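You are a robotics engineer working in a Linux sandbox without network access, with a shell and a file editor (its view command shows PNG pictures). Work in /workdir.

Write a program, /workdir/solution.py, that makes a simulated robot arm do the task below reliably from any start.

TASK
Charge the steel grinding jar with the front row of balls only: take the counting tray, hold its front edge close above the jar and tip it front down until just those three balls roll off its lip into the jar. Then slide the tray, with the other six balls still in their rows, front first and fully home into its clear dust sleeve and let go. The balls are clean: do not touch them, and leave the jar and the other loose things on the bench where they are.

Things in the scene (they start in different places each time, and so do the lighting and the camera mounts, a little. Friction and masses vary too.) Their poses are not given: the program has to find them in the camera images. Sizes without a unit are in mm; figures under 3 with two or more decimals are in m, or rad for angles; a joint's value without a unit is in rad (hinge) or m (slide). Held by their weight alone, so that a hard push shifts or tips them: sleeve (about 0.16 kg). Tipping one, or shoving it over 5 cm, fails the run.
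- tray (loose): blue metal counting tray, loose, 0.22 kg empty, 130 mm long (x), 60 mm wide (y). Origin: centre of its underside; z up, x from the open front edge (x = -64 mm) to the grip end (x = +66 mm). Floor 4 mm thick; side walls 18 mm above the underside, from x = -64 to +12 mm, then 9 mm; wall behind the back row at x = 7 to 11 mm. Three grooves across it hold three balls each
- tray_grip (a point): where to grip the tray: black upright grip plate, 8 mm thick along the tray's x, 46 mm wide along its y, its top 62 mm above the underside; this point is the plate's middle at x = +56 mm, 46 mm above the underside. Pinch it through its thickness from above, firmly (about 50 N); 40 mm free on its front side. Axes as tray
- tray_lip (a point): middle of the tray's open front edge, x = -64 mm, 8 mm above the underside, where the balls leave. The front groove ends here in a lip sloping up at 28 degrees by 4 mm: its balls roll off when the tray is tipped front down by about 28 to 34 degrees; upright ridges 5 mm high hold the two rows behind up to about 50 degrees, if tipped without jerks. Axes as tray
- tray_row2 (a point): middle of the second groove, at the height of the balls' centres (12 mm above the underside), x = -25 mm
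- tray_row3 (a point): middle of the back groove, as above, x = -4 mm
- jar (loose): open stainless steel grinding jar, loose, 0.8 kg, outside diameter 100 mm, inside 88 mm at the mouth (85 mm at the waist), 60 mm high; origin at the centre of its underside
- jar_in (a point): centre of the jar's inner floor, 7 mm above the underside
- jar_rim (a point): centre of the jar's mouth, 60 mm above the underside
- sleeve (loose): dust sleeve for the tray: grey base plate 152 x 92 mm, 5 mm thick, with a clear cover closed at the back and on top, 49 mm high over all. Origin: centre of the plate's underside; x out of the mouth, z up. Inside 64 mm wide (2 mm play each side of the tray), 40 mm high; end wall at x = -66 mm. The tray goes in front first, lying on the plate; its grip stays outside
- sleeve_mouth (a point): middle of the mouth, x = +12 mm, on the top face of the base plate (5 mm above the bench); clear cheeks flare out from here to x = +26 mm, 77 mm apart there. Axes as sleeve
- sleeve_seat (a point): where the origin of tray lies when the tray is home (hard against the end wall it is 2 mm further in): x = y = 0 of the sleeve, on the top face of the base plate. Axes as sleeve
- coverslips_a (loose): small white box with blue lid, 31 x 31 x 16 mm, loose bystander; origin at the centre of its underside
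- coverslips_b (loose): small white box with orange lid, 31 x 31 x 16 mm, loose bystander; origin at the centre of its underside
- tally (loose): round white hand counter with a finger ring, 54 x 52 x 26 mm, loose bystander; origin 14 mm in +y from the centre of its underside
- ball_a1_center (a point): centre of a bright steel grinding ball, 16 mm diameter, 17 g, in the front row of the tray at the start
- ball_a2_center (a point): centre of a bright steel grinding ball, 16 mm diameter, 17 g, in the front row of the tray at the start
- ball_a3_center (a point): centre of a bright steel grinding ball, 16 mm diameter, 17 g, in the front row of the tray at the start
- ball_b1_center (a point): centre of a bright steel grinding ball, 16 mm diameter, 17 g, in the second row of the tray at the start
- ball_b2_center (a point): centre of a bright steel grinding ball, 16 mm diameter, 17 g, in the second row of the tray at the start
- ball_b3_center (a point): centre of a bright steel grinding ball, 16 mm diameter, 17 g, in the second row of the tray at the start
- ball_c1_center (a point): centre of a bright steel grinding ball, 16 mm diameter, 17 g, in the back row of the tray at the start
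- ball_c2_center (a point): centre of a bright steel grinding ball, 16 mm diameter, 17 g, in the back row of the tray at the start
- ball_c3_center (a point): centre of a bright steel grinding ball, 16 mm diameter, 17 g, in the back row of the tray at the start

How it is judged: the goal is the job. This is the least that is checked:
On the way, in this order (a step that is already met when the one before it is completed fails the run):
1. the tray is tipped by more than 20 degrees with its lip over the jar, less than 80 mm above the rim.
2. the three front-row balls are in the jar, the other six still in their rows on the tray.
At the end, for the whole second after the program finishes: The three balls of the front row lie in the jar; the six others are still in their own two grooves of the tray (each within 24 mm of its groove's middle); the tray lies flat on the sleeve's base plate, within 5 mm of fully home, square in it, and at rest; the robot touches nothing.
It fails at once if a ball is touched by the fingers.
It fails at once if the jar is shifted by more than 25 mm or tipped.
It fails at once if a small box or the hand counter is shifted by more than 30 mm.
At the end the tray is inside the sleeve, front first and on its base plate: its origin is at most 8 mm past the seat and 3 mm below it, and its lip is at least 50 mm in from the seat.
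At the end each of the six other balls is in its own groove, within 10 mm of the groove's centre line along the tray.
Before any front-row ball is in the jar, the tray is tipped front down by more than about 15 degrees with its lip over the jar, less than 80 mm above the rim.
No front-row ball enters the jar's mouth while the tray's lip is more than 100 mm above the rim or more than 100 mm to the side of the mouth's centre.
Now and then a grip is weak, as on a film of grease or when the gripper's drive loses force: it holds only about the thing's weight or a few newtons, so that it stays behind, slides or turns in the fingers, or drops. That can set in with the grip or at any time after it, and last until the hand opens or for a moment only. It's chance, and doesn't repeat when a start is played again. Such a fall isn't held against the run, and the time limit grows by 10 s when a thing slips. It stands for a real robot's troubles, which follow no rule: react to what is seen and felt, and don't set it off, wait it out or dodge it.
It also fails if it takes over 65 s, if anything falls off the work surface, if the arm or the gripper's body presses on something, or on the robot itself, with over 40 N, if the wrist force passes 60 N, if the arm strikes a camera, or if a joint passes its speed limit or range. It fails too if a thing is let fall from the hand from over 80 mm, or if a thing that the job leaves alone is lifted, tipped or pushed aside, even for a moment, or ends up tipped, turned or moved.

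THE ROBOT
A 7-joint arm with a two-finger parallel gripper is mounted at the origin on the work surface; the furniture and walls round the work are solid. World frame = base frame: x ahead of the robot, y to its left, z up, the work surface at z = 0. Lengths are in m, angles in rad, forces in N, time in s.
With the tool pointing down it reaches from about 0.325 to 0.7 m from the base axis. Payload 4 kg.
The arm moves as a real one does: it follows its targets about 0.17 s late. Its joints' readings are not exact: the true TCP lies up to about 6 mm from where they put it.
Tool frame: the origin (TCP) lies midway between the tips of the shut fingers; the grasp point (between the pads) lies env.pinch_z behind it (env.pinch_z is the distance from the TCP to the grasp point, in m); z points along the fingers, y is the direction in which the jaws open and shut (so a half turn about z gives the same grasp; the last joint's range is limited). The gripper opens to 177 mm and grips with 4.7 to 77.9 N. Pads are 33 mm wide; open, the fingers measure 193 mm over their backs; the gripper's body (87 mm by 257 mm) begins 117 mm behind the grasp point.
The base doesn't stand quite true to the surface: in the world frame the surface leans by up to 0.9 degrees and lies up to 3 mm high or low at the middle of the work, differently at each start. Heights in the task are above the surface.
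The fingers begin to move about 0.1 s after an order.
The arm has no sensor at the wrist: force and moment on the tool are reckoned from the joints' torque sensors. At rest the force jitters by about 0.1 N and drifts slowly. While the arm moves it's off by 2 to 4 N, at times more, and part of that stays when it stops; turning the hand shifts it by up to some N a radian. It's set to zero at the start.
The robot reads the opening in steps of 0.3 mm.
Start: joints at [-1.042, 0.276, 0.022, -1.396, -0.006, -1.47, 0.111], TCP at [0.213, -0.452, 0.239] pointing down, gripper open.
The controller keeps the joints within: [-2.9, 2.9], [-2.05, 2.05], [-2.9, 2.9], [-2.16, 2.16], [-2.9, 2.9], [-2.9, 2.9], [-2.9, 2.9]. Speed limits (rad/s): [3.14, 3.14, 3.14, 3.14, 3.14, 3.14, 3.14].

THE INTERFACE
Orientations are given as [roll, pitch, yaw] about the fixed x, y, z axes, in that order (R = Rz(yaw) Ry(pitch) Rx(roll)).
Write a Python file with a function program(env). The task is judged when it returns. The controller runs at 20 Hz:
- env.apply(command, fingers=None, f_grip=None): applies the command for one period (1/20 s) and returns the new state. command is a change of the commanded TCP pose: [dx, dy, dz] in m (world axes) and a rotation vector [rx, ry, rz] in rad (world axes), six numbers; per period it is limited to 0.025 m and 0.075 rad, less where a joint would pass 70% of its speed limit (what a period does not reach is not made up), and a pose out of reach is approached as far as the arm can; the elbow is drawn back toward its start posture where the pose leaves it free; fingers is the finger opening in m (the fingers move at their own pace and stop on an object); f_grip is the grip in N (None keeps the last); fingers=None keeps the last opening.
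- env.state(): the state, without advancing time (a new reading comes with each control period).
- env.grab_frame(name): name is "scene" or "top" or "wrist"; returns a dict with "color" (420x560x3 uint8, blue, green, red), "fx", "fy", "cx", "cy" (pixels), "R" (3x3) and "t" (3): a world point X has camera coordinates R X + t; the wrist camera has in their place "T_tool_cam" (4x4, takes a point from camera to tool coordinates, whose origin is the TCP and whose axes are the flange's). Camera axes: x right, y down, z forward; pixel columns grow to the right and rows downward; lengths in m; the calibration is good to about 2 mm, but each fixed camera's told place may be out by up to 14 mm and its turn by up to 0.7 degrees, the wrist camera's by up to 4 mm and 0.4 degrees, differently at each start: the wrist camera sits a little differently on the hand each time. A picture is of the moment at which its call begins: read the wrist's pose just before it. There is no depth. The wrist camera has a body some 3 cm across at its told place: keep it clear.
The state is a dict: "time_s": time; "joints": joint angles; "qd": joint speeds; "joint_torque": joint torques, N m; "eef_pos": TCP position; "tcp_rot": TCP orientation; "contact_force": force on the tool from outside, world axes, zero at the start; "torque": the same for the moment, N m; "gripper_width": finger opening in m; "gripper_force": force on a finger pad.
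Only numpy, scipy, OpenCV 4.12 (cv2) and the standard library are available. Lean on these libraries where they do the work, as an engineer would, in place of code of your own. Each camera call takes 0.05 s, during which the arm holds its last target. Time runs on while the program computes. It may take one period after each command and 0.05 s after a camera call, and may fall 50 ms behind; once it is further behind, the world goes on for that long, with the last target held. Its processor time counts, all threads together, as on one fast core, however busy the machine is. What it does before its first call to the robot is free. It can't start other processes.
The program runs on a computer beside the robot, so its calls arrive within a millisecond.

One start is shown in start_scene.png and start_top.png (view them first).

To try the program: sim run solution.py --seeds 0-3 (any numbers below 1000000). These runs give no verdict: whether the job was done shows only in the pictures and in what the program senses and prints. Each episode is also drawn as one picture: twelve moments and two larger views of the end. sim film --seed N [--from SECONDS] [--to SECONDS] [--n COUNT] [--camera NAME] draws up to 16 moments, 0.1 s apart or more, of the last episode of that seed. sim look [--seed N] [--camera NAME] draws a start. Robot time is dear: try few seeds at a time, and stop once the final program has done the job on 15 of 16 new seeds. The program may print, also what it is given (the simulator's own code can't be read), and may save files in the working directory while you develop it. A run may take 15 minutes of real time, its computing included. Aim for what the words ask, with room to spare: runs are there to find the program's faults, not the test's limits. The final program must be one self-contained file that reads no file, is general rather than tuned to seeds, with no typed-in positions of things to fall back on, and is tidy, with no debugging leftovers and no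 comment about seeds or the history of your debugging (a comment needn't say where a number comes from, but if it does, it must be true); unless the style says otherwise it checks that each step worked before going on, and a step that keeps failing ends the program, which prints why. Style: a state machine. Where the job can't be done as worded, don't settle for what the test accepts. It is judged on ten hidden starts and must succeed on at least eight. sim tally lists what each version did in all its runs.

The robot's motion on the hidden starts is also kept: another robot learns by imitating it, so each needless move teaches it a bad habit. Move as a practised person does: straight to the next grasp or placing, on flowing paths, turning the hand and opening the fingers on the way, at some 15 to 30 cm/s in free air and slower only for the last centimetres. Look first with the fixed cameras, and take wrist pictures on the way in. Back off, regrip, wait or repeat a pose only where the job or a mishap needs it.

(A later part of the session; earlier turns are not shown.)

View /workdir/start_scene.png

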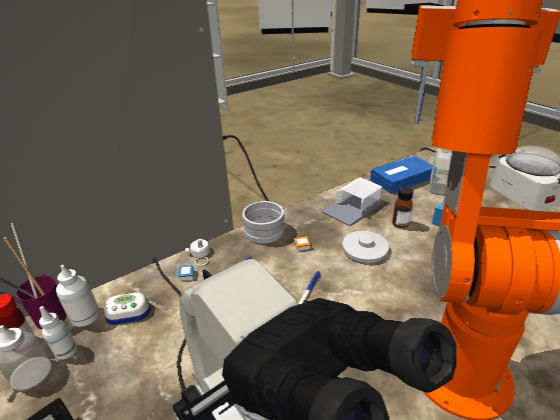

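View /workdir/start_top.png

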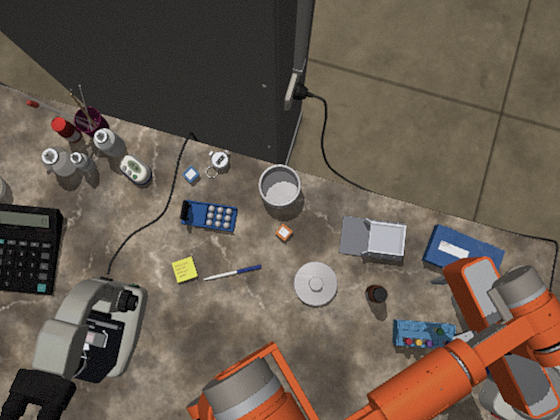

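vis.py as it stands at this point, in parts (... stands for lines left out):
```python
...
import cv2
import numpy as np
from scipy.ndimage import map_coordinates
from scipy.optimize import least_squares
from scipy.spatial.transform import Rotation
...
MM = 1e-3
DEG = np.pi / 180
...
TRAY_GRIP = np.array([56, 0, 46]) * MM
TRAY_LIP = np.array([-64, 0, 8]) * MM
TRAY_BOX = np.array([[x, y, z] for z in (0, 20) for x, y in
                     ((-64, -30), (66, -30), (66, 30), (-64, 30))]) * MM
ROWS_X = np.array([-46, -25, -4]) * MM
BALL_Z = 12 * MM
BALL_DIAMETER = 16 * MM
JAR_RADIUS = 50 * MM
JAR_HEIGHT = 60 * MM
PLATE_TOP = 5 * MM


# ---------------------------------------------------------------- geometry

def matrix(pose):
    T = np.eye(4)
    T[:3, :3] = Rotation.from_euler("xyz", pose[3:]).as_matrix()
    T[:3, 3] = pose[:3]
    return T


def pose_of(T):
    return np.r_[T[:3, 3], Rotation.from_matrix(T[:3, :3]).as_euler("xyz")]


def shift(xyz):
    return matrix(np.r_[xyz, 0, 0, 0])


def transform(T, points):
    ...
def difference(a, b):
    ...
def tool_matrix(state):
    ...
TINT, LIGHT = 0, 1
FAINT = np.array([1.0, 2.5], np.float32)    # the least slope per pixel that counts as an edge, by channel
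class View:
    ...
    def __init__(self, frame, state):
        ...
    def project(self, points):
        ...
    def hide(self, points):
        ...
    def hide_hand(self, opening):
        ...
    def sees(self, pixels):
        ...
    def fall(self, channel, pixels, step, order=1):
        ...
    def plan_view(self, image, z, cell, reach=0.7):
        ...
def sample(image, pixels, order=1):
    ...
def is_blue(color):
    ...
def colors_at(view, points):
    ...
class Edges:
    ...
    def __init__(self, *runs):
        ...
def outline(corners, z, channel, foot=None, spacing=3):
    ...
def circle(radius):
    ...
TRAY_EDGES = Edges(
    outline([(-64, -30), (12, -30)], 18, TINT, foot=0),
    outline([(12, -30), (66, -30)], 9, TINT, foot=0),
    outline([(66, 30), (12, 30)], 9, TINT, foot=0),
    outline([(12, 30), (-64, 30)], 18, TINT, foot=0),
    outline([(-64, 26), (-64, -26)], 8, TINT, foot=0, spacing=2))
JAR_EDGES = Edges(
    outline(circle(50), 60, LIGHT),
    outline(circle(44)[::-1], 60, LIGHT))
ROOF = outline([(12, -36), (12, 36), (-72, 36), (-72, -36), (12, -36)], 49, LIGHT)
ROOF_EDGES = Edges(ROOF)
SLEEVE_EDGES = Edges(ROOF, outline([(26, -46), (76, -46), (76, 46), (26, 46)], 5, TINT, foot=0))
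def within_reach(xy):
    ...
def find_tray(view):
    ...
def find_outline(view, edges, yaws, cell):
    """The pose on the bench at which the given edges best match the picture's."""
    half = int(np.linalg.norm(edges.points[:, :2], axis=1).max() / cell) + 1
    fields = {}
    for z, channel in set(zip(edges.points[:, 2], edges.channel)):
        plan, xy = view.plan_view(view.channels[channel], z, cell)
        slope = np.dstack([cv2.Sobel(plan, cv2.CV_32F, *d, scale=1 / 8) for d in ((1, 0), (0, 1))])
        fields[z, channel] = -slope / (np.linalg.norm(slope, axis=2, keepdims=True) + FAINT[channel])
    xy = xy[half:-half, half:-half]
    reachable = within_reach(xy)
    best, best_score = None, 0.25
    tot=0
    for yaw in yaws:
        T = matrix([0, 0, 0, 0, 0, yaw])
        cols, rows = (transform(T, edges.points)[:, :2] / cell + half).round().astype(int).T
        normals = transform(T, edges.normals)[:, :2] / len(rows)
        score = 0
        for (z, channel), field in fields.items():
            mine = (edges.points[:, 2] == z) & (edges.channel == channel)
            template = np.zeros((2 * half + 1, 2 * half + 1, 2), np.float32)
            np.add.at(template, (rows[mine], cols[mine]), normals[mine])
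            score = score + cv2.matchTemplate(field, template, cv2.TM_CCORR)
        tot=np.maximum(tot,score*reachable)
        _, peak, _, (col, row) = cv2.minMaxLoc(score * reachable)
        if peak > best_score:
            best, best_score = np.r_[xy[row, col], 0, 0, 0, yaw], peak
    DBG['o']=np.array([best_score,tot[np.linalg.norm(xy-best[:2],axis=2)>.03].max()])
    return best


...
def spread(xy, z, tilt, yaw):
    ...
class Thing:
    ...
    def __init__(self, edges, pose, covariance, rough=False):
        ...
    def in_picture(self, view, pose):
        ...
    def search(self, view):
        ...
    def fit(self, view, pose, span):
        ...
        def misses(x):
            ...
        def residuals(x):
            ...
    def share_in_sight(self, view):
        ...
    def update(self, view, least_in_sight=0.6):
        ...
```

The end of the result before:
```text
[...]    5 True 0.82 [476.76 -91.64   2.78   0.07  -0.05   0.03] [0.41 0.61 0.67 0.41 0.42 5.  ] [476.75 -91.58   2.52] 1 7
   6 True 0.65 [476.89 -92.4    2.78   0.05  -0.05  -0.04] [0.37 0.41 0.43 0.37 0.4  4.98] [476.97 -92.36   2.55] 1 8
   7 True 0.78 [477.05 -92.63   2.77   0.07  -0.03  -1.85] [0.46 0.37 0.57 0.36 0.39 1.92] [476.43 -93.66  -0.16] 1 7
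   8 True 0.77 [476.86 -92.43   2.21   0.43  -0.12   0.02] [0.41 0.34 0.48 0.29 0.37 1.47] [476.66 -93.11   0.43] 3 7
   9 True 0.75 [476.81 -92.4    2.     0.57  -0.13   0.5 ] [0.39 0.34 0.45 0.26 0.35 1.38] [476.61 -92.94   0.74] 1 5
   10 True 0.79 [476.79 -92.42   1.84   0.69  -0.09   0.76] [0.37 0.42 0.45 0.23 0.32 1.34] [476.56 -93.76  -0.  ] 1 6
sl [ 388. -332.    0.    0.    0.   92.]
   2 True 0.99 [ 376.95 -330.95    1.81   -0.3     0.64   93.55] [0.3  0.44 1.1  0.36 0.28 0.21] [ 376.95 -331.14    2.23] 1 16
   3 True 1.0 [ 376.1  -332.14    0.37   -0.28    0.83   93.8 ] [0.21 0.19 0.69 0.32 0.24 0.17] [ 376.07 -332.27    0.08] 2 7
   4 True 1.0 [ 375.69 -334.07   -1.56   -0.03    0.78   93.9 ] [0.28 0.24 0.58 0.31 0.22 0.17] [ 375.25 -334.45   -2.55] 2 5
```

```bash
cd /workdir; python3 - <<'E'
s=open('vis.py').read()
s=''.join(l for l in s.splitlines(True) if 'DBG' not in l and 'tot=' not in l).rstrip()+'\n'
s=s.replace("best, best_score = None, 0.25","best, best_score = None, 0.4")
s=s.replace('''PLATE_TOP = 5 * MM
''','''PLATE_TOP = 5 * MM

# The robot.
PERIOD = 0.05
LAG = 0.17
CRUISE = 0.28
OPENING = 30 * MM
GRIP_FORCE = 50.0

# The job.
POUR_ANGLES = np.array([38, 42, 45]) * DEG     # the steeper ones only while a front ball stays behind
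POUR_ROLL = -5 * DEG                           # leans the wrist camera in, away from the furniture
HOVER = 3.5 * MM                               # over the sleeve's plate, so as not to drag the sleeve
''')
s+='''

def count_balls(view, tray):
    """Balls in each row, from how much of the blue groove they cover."""
    across = np.arange(-24, 24.5) * MM
    points = np.array([[[x, y, BALL_Z] for y in across] for x in ROWS_X])
    covered = [np.sum(~is_blue(colors_at(view, transform(tray, points + [dx * MM, 0, 0]))), axis=1)
               for dx in (-6, -3, 0, 3)]
    print(np.array(covered).T.tolist())#DBG
    return [min(3, round(n * MM / BALL_DIAMETER)) for n in np.max(covered, axis=0)]


# ---------------------------------------------------------------- motion

class Stroke:
    """A change of pose that speeds up smoothly, cruises and slows down.  Strokes may overlap."""

    def __init__(self, change, start, duration, ramp=0.6):
        self.change, self.start, self.end = change, start, start + duration
        self.ramp = min(ramp, duration / 2)

    def at(self, time):
        def run(t):
            u = np.clip(t / self.ramp, 0, 1)
            return self.ramp * u ** 3 * (1 - u / 2) + np.maximum(t - self.ramp, 0)
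        braking = self.end - self.ramp
        return np.multiply.outer((run(time - self.start) - run(time - braking)) / (braking - self.start), self.change)


class Arm:
    """Steers a frame fixed to the hand (the TCP, or the lip of the held tray) along strokes."""

    def __init__(self, env):
        self.env = env
        self.state = env.state()
        self.sent = pose_of(tool_matrix(self.state))
        self.wanted = [self.sent] * 5
        self.trim = np.zeros(6)
        self.clock = 0.0
        self.opening = OPENING
        self.steer(np.eye(4))

    def steer(self, frame):
        """Drop what is planned and steer the given frame (in tool coordinates) from here on."""
        self.frame = frame
        self.origin = pose_of(matrix(self.wanted[-1]) @ frame)
        self.strokes = []

    def planned(self, time):
        return self.origin + sum(stroke.at(time) for stroke in self.strokes)

    @property
    def goal(self):
        return self.origin + sum(stroke.change for stroke in self.strokes)

    @property
    def actual(self):
        return pose_of(tool_matrix(self.state) @ self.frame)

    @property
    def time_left(self):
        return max((stroke.end for stroke in self.strokes), default=0) - self.clock

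    def move(self, goal, duration, delay=0.0, axes=ALL, ramp=0.6):
        self.nudge(difference(goal, self.goal) * axes, duration, delay, ramp)

    def nudge(self, change, duration, delay=0.0, ramp=0.6):
        self.strokes.append(Stroke(change, self.clock + delay, duration, ramp))

    def step(self, advance=PERIOD):
        self.clock += advance
        wanted = pose_of(matrix(self.planned(self.clock)) @ np.linalg.inv(self.frame))
        self.wanted = self.wanted[1:] + [wanted]
        target = wanted + self.trim
        turn = Rotation.from_euler("xyz", target[3:]) * Rotation.from_euler("xyz", self.sent[3:]).inv()
        command = np.r_[target[:3] - self.sent[:3], turn.as_rotvec()]
        self.state = self.env.apply(command, fingers=self.opening, f_grip=GRIP_FORCE)
        self.sent = target
        # Take up the servo's standing error on each axis that is nearly at rest.
        resting = abs(difference(wanted, self.wanted[0])) < np.repeat([2 * MM, 0.3 * DEG], 3)
        self.trim += 0.12 * resting * difference(self.wanted[1], pose_of(tool_matrix(self.state)))

    def look(self):
        """One step and a wrist picture; the period that the picture takes is made up around it."""
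        self.step(1.5 * PERIOD)
        self.clock += 0.5 * PERIOD
        state = self.env.state()
        return View(self.env.grab_frame("wrist"), state)


# ---------------------------------------------------------------- the job

class Failure(Exception):
    pass


class Job:
    """The state machine: each state is a method that returns the next state, or None when done."""

    def __init__(self, env):
        self.env = env
        self.grasp = matrix(np.r_[TRAY_GRIP - [0, 0, env.pinch_z], np.pi, 0, -np.pi / 2])
        self.tries = {}

    def attempt(self, what, limit=3):
        self.tries[what] = self.tries.get(what, 0) + 1
        if self.tries[what] > limit:
            raise Failure(f"could not {what} in {limit} tries")

    def survey(self):
        self.attempt("find the tray, the jar and the sleeve")
        view = View(self.env.grab_frame("top"), self.env.state())
        poses = (find_tray(view), find_outline(view, JAR_EDGES, [0], 2 * MM),
                 find_outline(view, SLEEVE_EDGES, np.arange(-180, 180, 8) * DEG, 4 * MM))
        if any(pose is None for pose in poses):
            return self.survey
        self.tray, self.jar, self.sleeve = (Thing(edges, pose, spread(20, 5, 0.5, 5), rough=True) for edges, pose
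                                            in zip((TRAY_EDGES, JAR_EDGES, SLEEVE_EDGES), poses))
        self.arm = Arm(self.env)
        return self.approach

    def grasp_pose(self, above=0.0):
        return pose_of(shift([0, 0, above]) @ matrix(self.tray.pose) @ self.grasp)

    def approach(self):
        arm = self.arm
        hover = 55 * MM
        goal = self.grasp_pose(hover)
        duration = np.linalg.norm((goal - arm.goal)[:3]) / CRUISE + 0.6
        arrival = arm.clock + duration
        arm.move(goal, duration, axes=PLACE)
        arm.move(goal, 0.55 * duration, axes=TURN)
        while arm.clock < arrival - 0.4:
            arm.step()
            arm.step()
            view = arm.look()
            for thing in (self.tray, self.jar, self.sleeve):
                ok=thing.update(view)
                if ok: log(self,'see',thing.pose)#DBG
            arm.move(self.grasp_pose(hover), max(arrival - arm.clock, 0.4))
        if self.tray.rough or self.jar.rough or self.sleeve.rough:
            raise Failure("the wrist camera did not confirm what the top camera found")
        return self.take

    def take(self):
        arm = self.arm
        arm.move(self.grasp_pose(), 0.9)
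        while arm.time_left > 0:
            arm.step()
        self.tray.update(arm.look())
        log(self,'pre',self.tray.pose)#DBG
        for _ in range(20):
            arm.opening = max(arm.opening - 4 * MM, 0)
            arm.step()
            if arm.state["gripper_force"] > 0.8 * GRIP_FORCE:
                break
        view = arm.look()
        self.tray.covariance += spread(2, 0.2, 0.1, 1)
        self.tray.update(view)
        self.held = np.linalg.inv(view.tool) @ matrix(self.tray.pose)
        log(self,'grip',self.tray.pose)#DBG
        log(self,'held',pose_of(self.grasp@self.held))#DBG
        print(count_balls(view, matrix(self.tray.pose)))#DBG
        arm.steer(self.held @ shift(TRAY_LIP))
        return self.carry_to_jar

    def watch(self):
        view = self.arm.look()
        tray = Thing(TRAY_EDGES, pose_of(view.tool @ self.held), spread(2, 2, 1, 1))
        ok=tray.update(view)
        log(self,f'watch {ok}',pose_of(np.linalg.inv(view.tool @ self.held)@matrix(tray.pose)))#DBG
        return view

    def carry(self, until=0.0):
        n = 0
        while self.arm.time_left > until:
            n += 1
            self.arm.step() if n % 5 else self.watch()

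    def clears_jar(self):
        """Whether the planned path keeps the tray's underside clear of the jar."""
        path = self.arm.planned(self.arm.clock + np.arange(0, self.arm.time_left, PERIOD))
        turns = Rotation.from_euler("xyz", path[:, 3:]).as_matrix()
        underside = np.mgrid[-64:67:13, -30:31:15, 0:1].reshape(3, -1).T * MM - TRAY_LIP
        points = underside @ turns.transpose(0, 2, 1) + path[:, None, :3] - self.jar.pose[:3]
        gap = np.maximum(np.linalg.norm(points[..., :2], axis=2) - JAR_RADIUS, points[..., 2] - JAR_HEIGHT).min(axis=1)
        return gap.min() > min(10 * MM, gap[0] - 0.5 * MM, gap[-1] - 0.5 * MM)

    def plan_soonest(self, plan):
        """Add the strokes of plan(delay) with the least delay that keeps the tray clear of the jar."""
        before = self.arm.strokes
        for delay in np.arange(0, 2, 0.1):
            self.arm.strokes = list(before)
            plan(delay)
            if self.clears_jar():
                return
        raise Failure("found no path that keeps the tray clear of the jar")

    def pour_pose(self, tip, above_rim):
        """The lip a little short of the jar's centre, the tray lying across the arm's reach."""
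        x, y, z = self.jar.pose[:3]
        yaw = np.arctan2(y, x) + np.pi / 2
        lip = transform(matrix([x, y, z, 0, 0, yaw]), np.array([12 * MM, 2 * MM, JAR_HEIGHT + above_rim]))
        return np.r_[lip, POUR_ROLL, -tip, yaw]

    def carry_to_jar(self):
        arm = self.arm
        goal = self.pour_pose(0, 22 * MM)
        duration = 0.8 + np.linalg.norm((goal - arm.goal)[:2]) / CRUISE
        arm.move(goal, 1.0, axes=HEIGHT)
        self.plan_soonest(lambda delay: arm.move(goal, duration, 0.3 + delay))
        self.carry(until=0.45)
        return self.pour

    def pour(self):
        arm = self.arm
        for tip in POUR_ANGLES:
            goal = self.pour_pose(tip, 14 * MM)
            arm.move(goal, 0.7 + abs(goal - arm.goal)[4] / (30 * DEG), ramp=0.9)
            self.carry(until=-LAG)
            for _ in range(5):
                view = self.watch()
                rows = count_balls(view, view.tool @ self.held)
                if rows[0] == 0:
                    return self.carry_to_sleeve
        raise Failure("a front-row ball does not roll off the tray")

    def sleeve_pose(self, lip_x, above_plate):
        lip = [lip_x, 0, PLATE_TOP + above_plate + TRAY_LIP[2]]
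        return pose_of(matrix(self.sleeve.pose) @ shift(lip))

    def carry_to_sleeve(self):
        arm = self.arm
        self.sleeve.edges = ROOF_EDGES
        goal = self.sleeve_pose(34 * MM, HOVER)
        arm.move(goal, 1.2, axes=TURN)
        arm.move(self.pour_pose(0, 24 * MM), 0.6, axes=HEIGHT)
        duration = 0.6 + np.linalg.norm((goal - arm.goal)[:2]) / (0.8 * CRUISE)
        arm.move(goal, duration, 0.4, axes=PLACE - HEIGHT)
        self.plan_soonest(lambda delay: arm.move(goal, 1.0, duration - 0.4 + delay))
        while arm.time_left > 0.35:
            arm.step()
            arm.step()
            if self.sleeve.update(self.watch(), 0.35):
                log(self,'sleeve',self.sleeve.pose)#DBG
                arm.move(self.sleeve_pose(34 * MM, HOVER), max(0.3, arm.time_left))
        return self.slide_in

    def slide_in(self):
        arm = self.arm
        home = TRAY_LIP[0] - 0.8 * MM
        arm.move(self.sleeve_pose(home, HOVER), 1.7, ramp=0.7)
        while arm.time_left > 0.3:
            arm.step()
            arm.step()
            if self.sleeve.update(self.watch(), 0.35):
                log(self,'sleeve',self.sleeve.pose)#DBG
                arm.move(self.sleeve_pose(home, HOVER), 0.29)
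        return self.set_down

    def set_down(self):
        arm = self.arm
        arm.nudge(-10 * MM * HEIGHT, 1.4, ramp=0.15)
        f0 = arm.state["contact_force"][2]
        while arm.time_left > 0:
            arm.step()
            log(self,'down',pose_of(np.linalg.inv(matrix(self.sleeve.pose))@tool_matrix(arm.state)@self.held))#DBG
            if arm.state["contact_force"][2] - f0 > 6:
                break
        arm.steer(arm.frame)
        arm.move(arm.actual, 0.1, axes=HEIGHT)
        return self.let_go

    def let_go(self):
        arm = self.arm
        for opening in np.linspace(9 * MM, OPENING, 7):
            arm.opening = opening
            arm.step()
            log(self,'open',arm.actual)#DBG
        arm.nudge(60 * MM * HEIGHT, 0.8)
        while arm.time_left > 0:
            arm.step()
        view = arm.look()
        print(count_balls(view, matrix(self.sleeve.pose)@shift([0,0,PLATE_TOP])))#DBG
        return None


def program(env):
    state = Job(env).survey
    try:
        while state is not None:
            print(state.__name__, env.state()['time_s'])#DBG
            state = state()
        print("Done: three balls poured, the tray is home in its sleeve.")
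    except Failure as failure:
        print(f"Stopped in {state.__name__}: {failure}")
'''
s=s.replace('''# ---------------------------------------------------------------- motion
''','''# ---------------------------------------------------------------- motion

PLACE = np.array([1, 1, 1, 0, 0, 0])
HEIGHT = np.array([0, 0, 1, 0, 0, 0])
TURN = 1 - PLACE
ALL = PLACE + TURN

''')
open('work.py','w').write(s)
E
cat > hook.py <<'E'

np.set_printoptions(precision=1,suppress=True,linewidth=170)
U=np.r_[[1e3]*3,[1/DEG]*3]
def log(job,n,p):
    s=job.arm.state; print('  %.2f'%s['time_s'],n,p*U,'F',s['contact_force'],'g %.1f %.1f'%(s['gripper_force'],s['gripper_width']*1e3))
_program=program
class Rec:
    def __init__(s,env): s.env=env;s.pinch_z=env.pinch_z;s.st=[];s.fr=[];s.last=None
    def state(s): s.last=s.env.state();return s.last
    def apply(s,c,**k): r=s.env.apply(c,**k);s.st.append((c,k,r));return r
    def grab_frame(s,n): f=s.env.grab_frame(n);s.fr.append((n,s.last,f));return f
def program(env):
    import pickle
    r=Rec(env);r.state()
    try: _program(r)
    finally:
        n='d/r%.5f.pk'%abs(r.fr[0][2]['t'][1]);print(n)
        pickle.dump((r.st,r.fr),open('/workdir/'+n,'wb'))
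E
cat work.py hook.py > dev.py; sim run dev.py --seeds 0
```

```text
seed 0: ran (14.86 s, 0.46 s of it while the program computed)
  peaks (forces smoothed over 0.04 s; joint_speed as a share of its limit): {'wrist_N': 10.45, 'joint_speed': 0.37}
  printed:
    survey 0.0
    approach 0.5083
      1.06 see [ 377.1 -330.7    2.9   -0.2    0.4   93.4] F [-0.8 -1.1 -0. ] g 0.0 96.1
      1.26 see [ 377.  -331.2    2.4   -0.4    0.7   93.5] F [-0.7 -1.3  0.3] g 0.0 56.0
      1.46 see [ 376.8 -331.5    1.8   -0.4    0.9   93.6] F [-2.6 -0.2 -1.2] g 0.0 30.8
      1.66 see [477.4 -89.5   4.    0.2  -0.1   0. ] F [-3.3  0.9 -2.5] g 0.0 29.9
      1.66 see [ 376.6 -331.9    0.6   -0.4    0.9   93.7] F [-3.3  0.9 -2.5] g 0.0 29.9
      1.86 see [437.   53.5   1.    0.   -0.1  70.3] F [-5.1 -1.3 -1.3] g 0.0 29.9
      1.86 see [477.3 -90.1   3.7   0.2  -0.1  -0.1] F [-5.1 -1.3 -1.3] g 0.0 29.9
      1.86 see [ 376.4 -332.7   -0.2   -0.4    0.8   93.8] F [-5.1 -1.3 -1.3] g 0.0 29.9
      2.06 see [436.7  52.1   1.3   0.1  -0.   70.2] F [-6.  -0.7 -2.6] g 0.0 29.9
      2.06 see [477.3 -90.5   3.5   0.2  -0.1  -0.4] F [-6.  -0.7 -2.6] g 0.0 29.9
      2.06 see [ 376.3 -332.8   -1.    -0.4    0.6   93.9] F [-6.  -0.7 -2.6] g 0.0 29.9
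      2.26 see [436.2  51.1   1.3   0.2   0.1  70.2] F [-8.  -1.1 -1. ] g 0.0 29.9
      2.26 see [477.2 -90.9   3.6   0.2  -0.1  -0.1] F [-8.  -1.1 -1. ] g 0.0 29.9
      2.26 see [ 376.2 -332.9   -1.3   -0.2    0.4   93.9] F [-8.  -1.1 -1. ] g 0.0 29.9
      2.46 see [435.8  50.2   1.    0.3   0.2  70.3] F [-6.5 -0.9 -1.7] g 0.0 29.9
      2.46 see [477.  -90.9   3.5   0.1  -0.1   1.8] F [-6.5 -0.9 -1.7] g 0.0 29.9
      2.46 see [ 376.  -333.2   -1.3   -0.1    0.4   93.9] F [-6.5 -0.9 -1.7] g 0.0 29.9
      2.66 see [435.8  49.5   1.2   0.4   0.3  70.4] F [-5.6 -1.4 -1.4] g 0.0 29.9
      2.66 see [477.1 -91.    3.4   0.2  -0.1   1.7] F [-5.6 -1.4 -1.4] g 0.0 29.9
      2.86 see [435.7  48.    1.9   0.5   0.4  70.4] F [-7.2 -1.6 -1.2] g 0.0 29.9
      2.86 see [477.2 -91.    3.1   0.3  -0.1   1.4] F [-7.2 -1.6 -1.2] g 0.0 29.9
      3.06 see [435.6  47.9   1.9   0.4   0.4  70.4] F [-3.2  0.3 -2.3] g 0.0 29.9
      3.06 see [477.2 -91.1   2.8   0.6  -0.2   1.8] F [-3.2  0.3 -2.3] g 0.0 29.9
    take 3.1083
      4.11 pre [435.6  47.9   1.9   0.4   0.4  70.4] F [-6.8 -0.  -0.7] g 0.0 29.9
      4.66 grip [435.6  47.9   1.9   0.4   0.4  70.4] F [-8.1  0.3  0.9] g 49.9 7.9
      4.66 held [ 0.2  0.3 -0.7 -0.   0.  -0.4] F [-8.1  0.3  0.9] g 49.9 7.9
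    [[49, 48, 46, 31], [49, 49, 48, 40], [44, 49, 49, 45]]
    [3, 3, 3]
    carry_to_jar 4.7083
      4.96 watch False [ 0.  0.  0. -0.  0.  0.] F [-8.  -0.3 -6. ] g 49.9 7.9
      5.26 watch False [-0.  0.  0. -0.  0. -0.] F [-7.1 -1.8 -5. ] g 49.9 7.9
      5.56 watch False [ 0.  0.  0.  0.  0. -0.] F [-6.8 -0.2 -5.2] g 49.9 7.9
    pour 5.8083
      6.06 watch False [ 0.  0. -0. -0.  0. -0.] F [-6.6  0.3 -5.9] g 49.9 7.9
      6.36 watch False [ 0.  0.  0. -0.  0. -0.] F [-6.   0.2 -6.5] g 49.9 7.9
      6.66 watch False [ 0.  0. -0.  0.  0. -0.] F [-6.3  0.6 -4.9] g 49.9 7.9
      6.96 watch False [ 0.  0. -0. -0.  0. -0.] F [-8.2  0.2 -4.3] g 49.9 7.9
      7.26 watch False [-0.  0.  0. -0.  0. -0.] F [-6.9  0.3 -4.4] g 49.9 7.9
      7.56 watch False [ 0. -0. -0. -0.  0. -0.] F [-5.2 -0.7 -2.9] g 49.9 7.9
      7.86 watch False [-0.  0. -0.  0.  0. -0.] F [-4.4 -0.4 -3. ] g 50.0 7.9
      8.01 watch False [ 0.  0. -0. -0.  0. -0.] F [-5.1 -1.  -2.6] g 50.0 7.9
    [[0, 0, 0, 0], [48, 49, 49, 35], [48, 49, 49, 37]]
    carry_to_sleeve 8.0583
      8.21 watch False [ 0.  0.  0.  0.  0. -0.] F [-5.1 -1.4 -2.3] g 50.0 7.9
      8.41 watch False [-0.  0.  0. -0.  0. -0.] F [-6.7 -0.5 -1.2] g 50.0 7.9
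      8.61 watch False [ 0.  0.  0.  0.  0. -0.] F [-7.1 -4.  -1.9] g 50.0 7.9
      8.81 watch False [ 0.  0.  0. -0.  0. -0.] F [-6.6 -0.2 -1.9] g 50.0 7.9
      9.01 watch False [ 0.  0.  0. -0.  0.  0.] F [-8.8 -2.4 -2.6] g 50.0 7.9
      9.21 watch False [ 0. -0.  0.  0.  0.  0.] F [-8.2 -1.6 -3.4] g 50.0 7.9
      9.41 watch False [ 0. -0.  0. -0.  0.  0.] F [-8.3 -1.4 -4.7] g 50.0 7.9
      9.61 watch False [0. 0. 0. 0. 0. 0.] F [-8.5 -3.5 -3.5] g 50.0 7.9
      9.81 watch False [ 0. -0.  0. -0.  0.  0.] F [-7.4 -4.2 -2.1] g 50.0 7.9
      10.01 watch False [-0.  0.  0.  0.  0.  0.] F [-10.   -5.3  -3.3] g 50.0 7.9
    slide_in 10.0583
      10.21 watch False [ 0.  0. -0.  0.  0.  0.] F [-8.  -2.9 -4.1] g 50.0 7.9
      10.41 watch False [ 0. -0.  0. -0.  0.  0.] F [-8.  -2.8 -3.5] g 50.0 7.9
      10.61 watch False [ 0.  0.  0. -0.  0.  0.] F [-8.3 -1.6 -3.9] g 50.0 7.9
      10.81 watch False [-0.  0.  0.  0.  0.  0.] F [-8.4 -1.8 -2.5] g 50.0 7.9
      11.01 watch False [0. 0. 0. 0. 0. 0.] F [-8.1 -1.6 -5.2] g 50.0 7.9
      11.21 watch False [-0. -0. -0.  0.  0.  0.] F [-9.5 -2.3 -5.7] g 50.0 7.9
      11.21 sleeve [ 376.6 -334.4   -1.    -0.1    0.5   93.6] F [-9.5 -2.3 -5.7] g 50.0 7.9
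      11.41 watch False [-0. -0.  0.  0.  0.  0.] F [-9.8 -2.3 -5.7] g 50.0 7.9
    set_down 11.4583
      11.51 down [ 9.2  1.6  8.5 -0.  -0.  -0. ] F [-9.1 -2.2 -6. ] g 50.0 7.9
      11.56 down [ 6.   1.9  8.6  0.   0.  -0.1] F [-9.5 -2.5 -5.1] g 50.0 7.9
      11.61 down [ 3.6  1.8  8.6  0.   0.  -0.1] F [-9.3 -1.6 -4.9] g 50.0 7.9
      11.66 down [ 1.9  1.4  8.4  0.  -0.  -0.1] F [-9.3 -1.9 -4.6] g 50.0 7.9
      11.71 down [ 0.8  1.1  8.1  0.  -0.  -0.1] F [-8.9 -1.9 -4.7] g 50.0 7.9
      11.76 down [ 0.1  0.7  7.8  0.  -0.  -0. ] F [-9.  -2.2 -4.5] g 50.0 7.9
      11.81 down [-0.2  0.4  7.4  0.  -0.1  0. ] F [-8.6 -2.  -4.9] g 50.0 7.9
      11.86 down [-0.2  0.2  7.   0.  -0.1  0.1] F [-8.5 -1.9 -4.7] g 50.0 7.9
      11.91 down [-0.1  0.1  6.6  0.1 -0.1  0.1] F [-8.2 -2.2 -4.7] g 50.0 7.9
      11.96 down [ 0.1  0.1  6.2  0.1 -0.2  0.1] F [-8.  -2.  -4.9] g 50.0 7.9
      12.01 down [-0.  -0.2  5.9  0.1 -0.1  0.1] F [-8.3 -2.5 -5.2] g 50.0 7.9
      12.06 down [-0.3 -0.9  5.7 -0.  -0.1  0.1] F [-8.1 -2.2 -5.2] g 50.0 7.9
      12.11 down [-0.6 -1.5  5.5 -0.1 -0.1  0.1] F [-8.1 -2.3 -4.7] g 50.0 7.9
      12.16 down [-0.9 -2.1  5.3 -0.1 -0.   0.2] F [-8.3 -2.1 -5. ] g 50.0 7.9
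      12.21 down [-1.3 -2.5  5.2 -0.2  0.   0.2] F [-8.7 -1.9 -3.6] g 50.0 7.9
      12.26 down [-1.6 -2.8  5.2 -0.2  0.1  0.2] F [-8.8 -1.4 -0.4] g 50.0 7.9
      12.31 down [-1.6 -2.9  5.2 -0.2  0.1  0.2] F [-9.7 -0.9  4.4] g 50.0 7.9
    let_go 12.3083
      12.36 open [ 383.9 -399.6   12.9   -0.3    0.6   93.9] F [-9.9 -1.   8.6] g 50.0 7.9
      12.41 open [ 384.  -399.6   12.9   -0.3    0.7   93.9] F [-10.1  -0.7  10.1] g 50.0 7.9
      12.46 open [ 384.8 -400.1   12.4   -0.4    0.7   93.9] F [-8.2 -2.  -3.4] g 0.0 8.5
      12.51 open [ 385.  -400.2   12.5   -0.5    0.8   93.9] F [-7.4 -1.6 -0.8] g 0.0 11.1
      12.56 open [ 384.4 -400.1   12.    -0.4    0.7   93.8] F [-7.3 -1.9 -2.4] g 0.0 14.1
      12.61 open [ 383.1 -399.8   11.7   -0.3    0.6   93.7] F [-6.8 -2.  -1.6] g 0.0 17.6
      12.66 open [ 381.5 -399.3   11.3   -0.2    0.5   93.7] F [-6.7 -1.9 -1.6] g 0.0 20.8
    [[49, 49, 49, 49], [49, 49, 49, 49], [49, 49, 49, 49]]
    [3, 3, 3]
    Done: three balls poured, the tray is home in its sleeve.
    d/r0.49092.pk
seed 0 drawn, picture: /workdir/pics/film_5_0.png
1 run
```

View /workdir/pics/film_5_0.png

```bash
cd /workdir; cat > show.py <<'E'
import sys,pickle
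from work import *
st,fr=pickle.load(open(sys.argv[1],'rb'));ims=[]
for t in sys.argv[2:]:
    n,s,f=min(fr,key=lambda x:abs(x[1]['time_s']-float(t)));v=View(f,s);im=f['color'].copy()
    cv2.drawContours(im,cv2.findContours(v.free,cv2.RETR_LIST,1)[0],-1,(0,255,0))
    im=cv2.resize(im[110:350,200:],None,fx=2.2,fy=2.2,interpolation=cv2.INTER_CUBIC);cv2.putText(im,'%.2f'%s['time_s'],(5,20),0,.7,(0,255,255));ims.append(im)
cv2.imwrite('m.png',np.vstack([np.hstack(ims[i:i+2]) for i in range(0,len(ims),2)]))
E
python3 show.py d/r0.49092.pk 4.66 7.9 10.2 10.8 11.41 15
cat > plot.py <<'E'
import sys,pickle
from work import *
st,fr=pickle.load(open(sys.argv[1],'rb'))
t=np.array([r['time_s'] for c,k,r in st]);C=np.cumsum([c for c,k,r in st],0)[:,:3];p=np.array([r['eef_pos'] for c,k,r in st])
C+=p[0];np.set_printoptions(precision=1,suppress=True)
D=np.array([np.interp(t-.15,t,C[:,i]) for i in range(3)]).T
for i in range(1,len(t),int(sys.argv[2])): print('%.2f'%t[i],p[i]*1e3,'v',(p[i]-p[i-1])/(t[i]-t[i-1])*1e3,'e',(p[i]-D[i])*1e3,st[i][2]['joints']/DEG)
E
python3 plot.py d/r0.49092.pk 3
```

View /workdir/m.png

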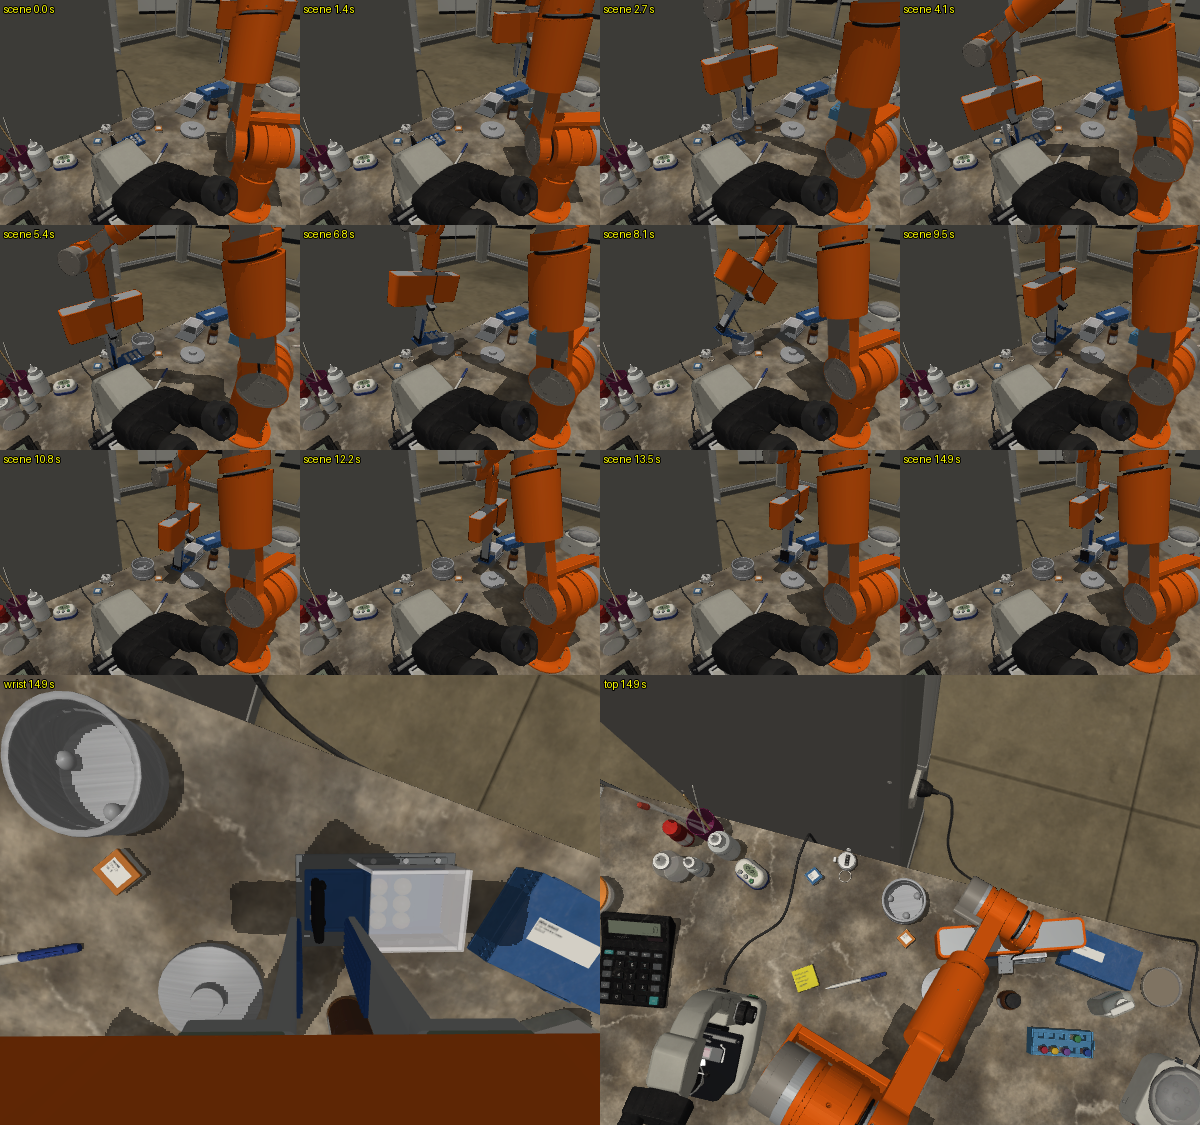

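```text
0.61 [ 215.5 -450.2  234.8] v [-0.1  0.5  0.4] e [-0.  -0.1  0. ] [-59.6  16.    1.5 -80.2  -0.2 -84.1   6.4]
0.81 [ 215.1 -448.7  234.9] v [-5.3 17.4  1.1] e [-1.9 -1.6  1. ] [-59.5  15.8   1.5 -80.5  -0.3 -84.    6.2]
1.01 [ 218.9 -431.2  231.9] v [ 68.7 124.5 -28.6] e [-7.9 -5.9  3.8] [-58.1  13.9   1.7 -83.5  -0.5 -82.8   4.8]
1.21 [ 241.6 -390.5  222. ] v [141.8 213.4 -57.6] e [-4.7 -8.4  5.3] [-54.6  10.6   3.4 -89.1  -0.5 -80.4   2. ]
1.41 [ 263.2 -341.7  209.7] v [ 90.7 227.7 -60.3] e [-5.6 -9.2  6.1] [-50.3   7.2   5.5 -95.1  -0.6 -77.9  -0.9]
1.61 [ 284.2 -293.1  196.8] v [115.5 254.8 -61.7] e [ -7.1 -10.3   6.3] [ -45.6    4.3    7.7 -100.4   -0.6  -75.5   -3.2]
1.81 [ 308.2 -244.8  183.9] v [ 92.5 213.  -59.7] e [ -5.4 -11.5   6.5] [ -40.5    2.2   10.4 -104.7   -0.5  -72.9   -4. ]
2.01 [ 327.4 -196.7  170.7] v [102.4 249.2 -61. ] e [ -8.6 -13.1   6.5] [ -35.1    1.2   12.7 -108.    -0.4  -71.    -0.9]
2.21 [ 351.7 -145.2  158. ] v [128.5 262.9 -53.4] e [ -6.7 -11.3   6.9] [ -29.6    1.    15.9 -110.2   -0.4  -68.8    6.1]
2.41 [374.8 -94.1 146. ] v [104.9 243.3 -56.8] e [ -5.1 -10.6   7.9] [ -24.     1.7   18.7 -111.4   -0.6  -66.6   14.5]
2.61 [394.6 -45.1 133. ] v [ 93.6 250.3 -63.3] e [ -6.1 -12.5   7.7] [ -18.3    3.6   21.1 -111.6   -1.4  -64.8   23.3]
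2.81 [412.    5.2 118.7] v [103.3 250.3 -56.7] e [ -9.  -13.    6.3] [ -12.6    6.4   23.2 -110.9   -2.8  -63.5   31.9]
3.01 [431.5  53.5 106.5] v [ 79.7 233.7 -51.3] e [ -8.7 -12.4   6.4] [  -7.1    9.8   24.7 -109.1   -4.6  -62.4   39.4]
3.21 [444.1  87.3  98.2] v [ 44.2 116.1 -28.8] e [-7.8 -7.2  5.6] [  -3.    12.6   25.1 -107.2   -5.9  -62.    43.8]
3.36 [449.5  97.2  94.6] v [ 26.5  33.  -26.6] e [-5. -3.  4.] [  -1.2   13.7   24.3 -106.2   -6.3  -61.8   45. ]
3.51 [452.5  98.6  87.7] v [ 28.8   4.  -54.5] e [-2.3 -2.2  3.5] [   0.3   14.7   22.8 -106.1   -6.4  -60.9   45.3]
3.66 [455.5  97.1  74.4] v [   1.3  -17.9 -110.5] e [-0.8 -4.3  4.8] [   1.7   16.    21.  -106.6   -6.7  -59.    45.5]
3.81 [455.   97.3  57.5] v [  -6.4   11.7 -107.2] e [-1.6 -5.   5.7] [   2.9   17.4   19.7 -107.6   -7.   -56.8   45.7]
3.96 [454.  100.8  45.7] v [ -5.   22.9 -61.5] e [-2.3 -3.   5.9] [   4.3   18.5   18.5 -108.2   -7.   -55.1   45.7]
4.11 [454.  104.2  41.2] v [  1.7  24.1 -17.8] e [-2.4 -0.4  5.1] [   5.5   18.9   17.6 -108.3   -7.   -54.4   45.4]
4.31 [453.2 103.   38.6] v [ -2.9 -16.2 -11.5] e [-3.6 -1.   3.6] [   6.4   19.2   16.3 -108.3   -6.5  -54.1   45. ]
4.46 [452.7 100.8  36.9] v [ -1.8 -11.9  -9.7] e [-4.4 -2.1  3. ] [   7.1   19.4   15.2 -108.3   -6.2  -53.9   44.7]
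4.61 [454.5 100.8  36.7] v [12.4 -1.9  1.2] e [-3.3 -1.7  3.6] [   7.8   19.6   14.2 -108.    -5.8  -53.7   43.8]
4.81 [454.8 100.4  36.7] v [ 0.8 -1.9 -0.4] e [-3.5 -2.   3.9] [   8.6   19.8   13.1 -107.7   -5.4  -53.7   43.8]
4.96 [455.5 100.4  36.9] v [8.5 0.4 2.5] e [-2.9 -2.2  3.8] [   9.2   19.8   12.3 -107.6   -5.2  -53.6   43.7]
5.16 [454.6 100.2  45.6] v [-4.9 -2.  84.6] e [-3.6 -2.5  0.3] [   9.8   19.4   11.6 -106.6   -4.6  -55.2   43.2]
5.36 [456.5 100.1  72.3] v [ 11.7  -3.9 144.6] e [-1.8 -2.5  2.2] [  10.2   17.5   10.9 -104.5   -3.9  -58.8   42.4]
5.51 [459.   96.8  91.3] v [ 26.3 -31.1 124.6] e [-1.9 -2.2  0.3] [  10.3   16.3   10.4 -103.    -3.6  -61.2   41. ]
5.71 [468.   85.1 107.2] v [ 46.6 -66.8  46. ] e [-4.8  2.9  0.3] [   9.6   15.3    9.5 -101.6   -3.7  -62.4   37.8]
5.86 [476.3  69.6 110.4] v [  65.6 -107.6   11.4] e [-5.8  0.7  2.3] [   8.6   15.1    8.7 -101.4   -4.1  -61.8   34.1]
6.01 [485.7  55.4 111.5] v [ 56.4 -88.4   6.2] e [-6.5  1.2  3. ] [   7.7   15.1    7.8 -101.4   -4.2  -60.7   30.4]
6.21 [492.6  41.4 113.1] v [ 23.9 -48.6  10. ] e [-7.4 -0.7  2.7] [   6.4   15.     6.9 -101.3   -3.7  -59.7   26.4]
6.36 [493.8  39.3 116. ] v [ 2.6  0.6 24.4] e [-6.8 -0.9  2.9] [   5.2   14.6    6.5 -101.2   -1.6  -59.4   23.3]
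6.56 [494.2  36.8 123.1] v [ 3.9 -7.8 41.1] e [-6.5 -0.6  1.6] [   2.    13.7    5.9 -100.9    3.4  -59.3   17.1]
6.76 [495.2  31.  133.7] v [ -1.8 -36.5  55.2] e [-5.9 -1.8  2. ] [  -3.3   12.9    5.2 -100.2   11.2  -60.     8.1]
6.91 [494.5  27.1 142.2] v [ -6.4 -23.7  59.8] e [-6.  -0.5  1.5] [ -7.7  12.8   4.7 -99.6  17.6 -61.6   0.7]
7.11 [493.5  14.4 154.9] v [ -7.  -73.8  52.1] e [-5.5 -3.6  1.9] [-14.3  13.2   3.7 -98.6  25.6 -64.9  -9. ]
7.26 [492.8   8.1 161.8] v [  1.6 -37.8  43. ] e [-5.2 -4.4  3.1] [-18.8  14.3   3.4 -97.8  30.8 -67.7 -15.2]
7.46 [492.7   0.1 168.4] v [ -4.7 -33.8  26.8] e [-3.7 -4.8  3.1] [-23.2  15.9   3.1 -96.9  35.4 -70.9 -20.8]
7.66 [491.9  -4.  171.9] v [ -3.3 -16.4  12.9] e [-3.2 -5.1  3.6] [-25.8  17.    3.1 -96.3  37.9 -73.  -23.9]
7.81 [491.3  -5.  172.4] v [-3.5 -0.6  0.6] e [-3.1 -5.1  3.4] [-26.6  17.5   3.1 -96.1  38.6 -73.7 -24.8]
8.01 [491.   -1.5 172.5] v [ 1.  24.7  1.6] e [-2.5 -2.7  3.9] [-26.9  17.7   3.6 -96.1  38.8 -73.9 -25.1]
8.21 [491.1   2.3 172.8] v [-0.8 -3.3  0.8] e [-2.   0.8  4.3] [-26.8  17.7   4.  -96.1  38.8 -74.  -25.2]
8.41 [487.8  -2.7 169.9] v [-20.9 -54.2 -20. ] e [-4.5 -5.5  1.3] [-26.2  17.5   3.7 -96.   37.3 -73.8 -23.8]
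8.61 [485.4   5.4 165.1] v [-27.8  36.  -54. ] e [-5.2 -7.7  0.7] [-21.3  16.    4.6 -95.5  30.9 -72.1 -18.4]
8.81 [480.8  23.  151. ] v [-57.6  62.5 -99.4] e [-2.  -0.7  4.9] [-12.9  14.7   6.1 -96.2  20.8 -68.9 -11. ]
9.01 [463.3  15.5 129.8] v [-89.7 -78.7 -95.5] e [-1.9  2.9  5.6] [ -5.6  13.5   6.4 -99.6   9.8 -65.8  -3.9]
9.21 [442.9 -13.5 117.2] v [-101.7 -177.3  -41.5] e [-0.3  7.5  5.4] [  -2.8   12.2    5.1 -103.5    3.3  -63.6   -2.4]
9.41 [423.9 -54.  114. ] v [ -91.2 -196.4   -5.4] e [0.7 7.  4.4] [  -4.4   10.9    2.7 -106.     1.7  -62.6   -6.6]
9.61 [404.9 -96.8 112.2] v [ -90.1 -190.4  -19.7] e [0.7 4.7 3.9] [  -7.8   10.2    0.2 -107.3    1.7  -62.2  -12.3]
9.81 [ 387.7 -135.2  102.4] v [ -75.7 -187.1  -73.3] e [2.1 5.5 6.6] [ -11.    10.4   -2.1 -108.9    1.5  -60.3  -17.8]
10.01 [ 373.6 -165.    78.9] v [ -47.6 -109.8 -130.4] e [0.9 3.  9. ] [ -13.6   12.1   -3.7 -111.2    1.4  -56.4  -21.8]
10.21 [ 368.2 -176.1   55.5] v [-12.2 -36.6 -98.6] e [-0.3  0.9  9. ] [ -14.6   14.    -4.2 -113.     1.3  -52.6  -23.5]
10.41 [ 366.6 -179.9   44.1] v [ -0.6 -17.  -29.9] e [-1.7 -0.8  6.1] [ -14.7   15.1   -4.4 -113.8    1.1  -50.8  -24. ]
10.61 [ 364.  -187.    40.6] v [-12.4 -58.6 -11. ] e [-4.3  0.5  3. ] [ -15.5   15.8   -4.6 -113.7    1.1  -50.6  -25.5]
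10.81 [ 366.7 -204.    41.2] v [  9.5 -85.    2.5] e [-2.8 -0.6  3.5] [ -17.3   16.7   -4.9 -112.3    1.2  -50.8  -27.1]
11.01 [ 368.  -223.3   41.7] v [  8.7 -89.4  -0. ] e [-3.  -0.4  3.6] [ -19.6   17.9   -5.1 -110.5    1.5  -51.4  -29.6]
11.21 [ 369.3 -242.7   41.9] v [  7.3 -92.   -0.1] e [-3.  -0.1  3.6] [ -22.    19.2   -5.2 -108.6    1.8  -52.1  -31.9]
11.41 [ 370.2 -261.5   42.1] v [  3.3 -86.5   2.4] e [-3.4 -0.9  3.8] [ -24.2   20.4   -5.2 -106.8    1.9  -52.7  -34.2]
11.61 [ 371.  -274.9   42.3] v [  6.3 -46.1  -0.6] e [-4.2 -1.9  3.8] [ -25.7   21.2   -5.2 -105.4    1.9  -53.1  -35.5]
11.76 [ 372.2 -278.4   41.6] v [  7.8 -13.9  -6.3] e [-3.6 -1.9  3.7] [ -26.1   21.6   -5.  -104.9    1.9  -53.2  -35.9]
11.91 [ 372.7 -278.6   40.5] v [ 0.2  2.1 -7.8] e [-3.6 -1.5  3.8] [ -26.3   21.8   -4.8 -104.8    1.9  -53.2  -36. ]
12.06 [ 373.7 -278.8   39.6] v [12.7 -5.2 -5.5] e [-2.7 -1.6  4. ] [ -26.4   21.9   -4.7 -104.8    1.9  -53.1  -36. ]
12.21 [ 375.2 -279.6   39. ] v [ 8.8 -6.6 -3. ] e [-1.2 -2.1  4.7] [ -26.4   22.    -4.6 -104.8    1.9  -52.8  -36. ]
12.36 [ 375.6 -279.8   38.8] v [ 1.6  0.2 -1.1] e [-0.4 -2.3  5.9] [ -26.3   21.9   -4.6 -104.9    1.7  -52.6  -35.9]
12.51 [ 376.6 -280.4   38.2] v [ 3.8 -1.6  1.7] e [ 1.5 -3.   4.9] [ -26.4   22.    -4.6 -105.     1.7  -52.3  -35.8]
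12.66 [ 373.7 -279.6   37.4] v [-27.1   8.6  -4.3] e [-0.3 -2.5  2.9] [ -26.5   22.    -4.5 -105.1    1.7  -52.6  -35.8]
12.81 [ 371.  -278.9   37.5] v [-11.3   1.6   6.4] e [-1.9 -2.2  2.7] [ -26.6   21.9   -4.4 -105.2    1.7  -52.9  -35.7]
12.96 [ 368.7 -277.7   41.1] v [-20.8  13.2  36.2] e [-4.3 -1.1  3. ] [ -26.7   21.5   -4.4 -105.1    1.6  -53.6  -35.6]
13.11 [ 369.2 -277.8   54.8] v [ 24.6 -13.  115.3] e [-4.8 -0.9  3.4] [ -26.8   20.4   -4.3 -104.1    1.5  -55.6  -35.5]
13.26 [ 372.  -279.1   74.8] v [ 12.9  -5.5 132.8] e [-3.7 -1.6  1.9] [ -26.8   19.    -4.2 -102.6    1.3  -58.2  -35.4]
13.41 [ 373.4 -279.8   90.7] v [ 8.8 -3.6 87.4] e [-3.2 -1.9  0.8] [ -26.8   18.    -4.1 -101.3    1.1  -60.4  -35.3]
```

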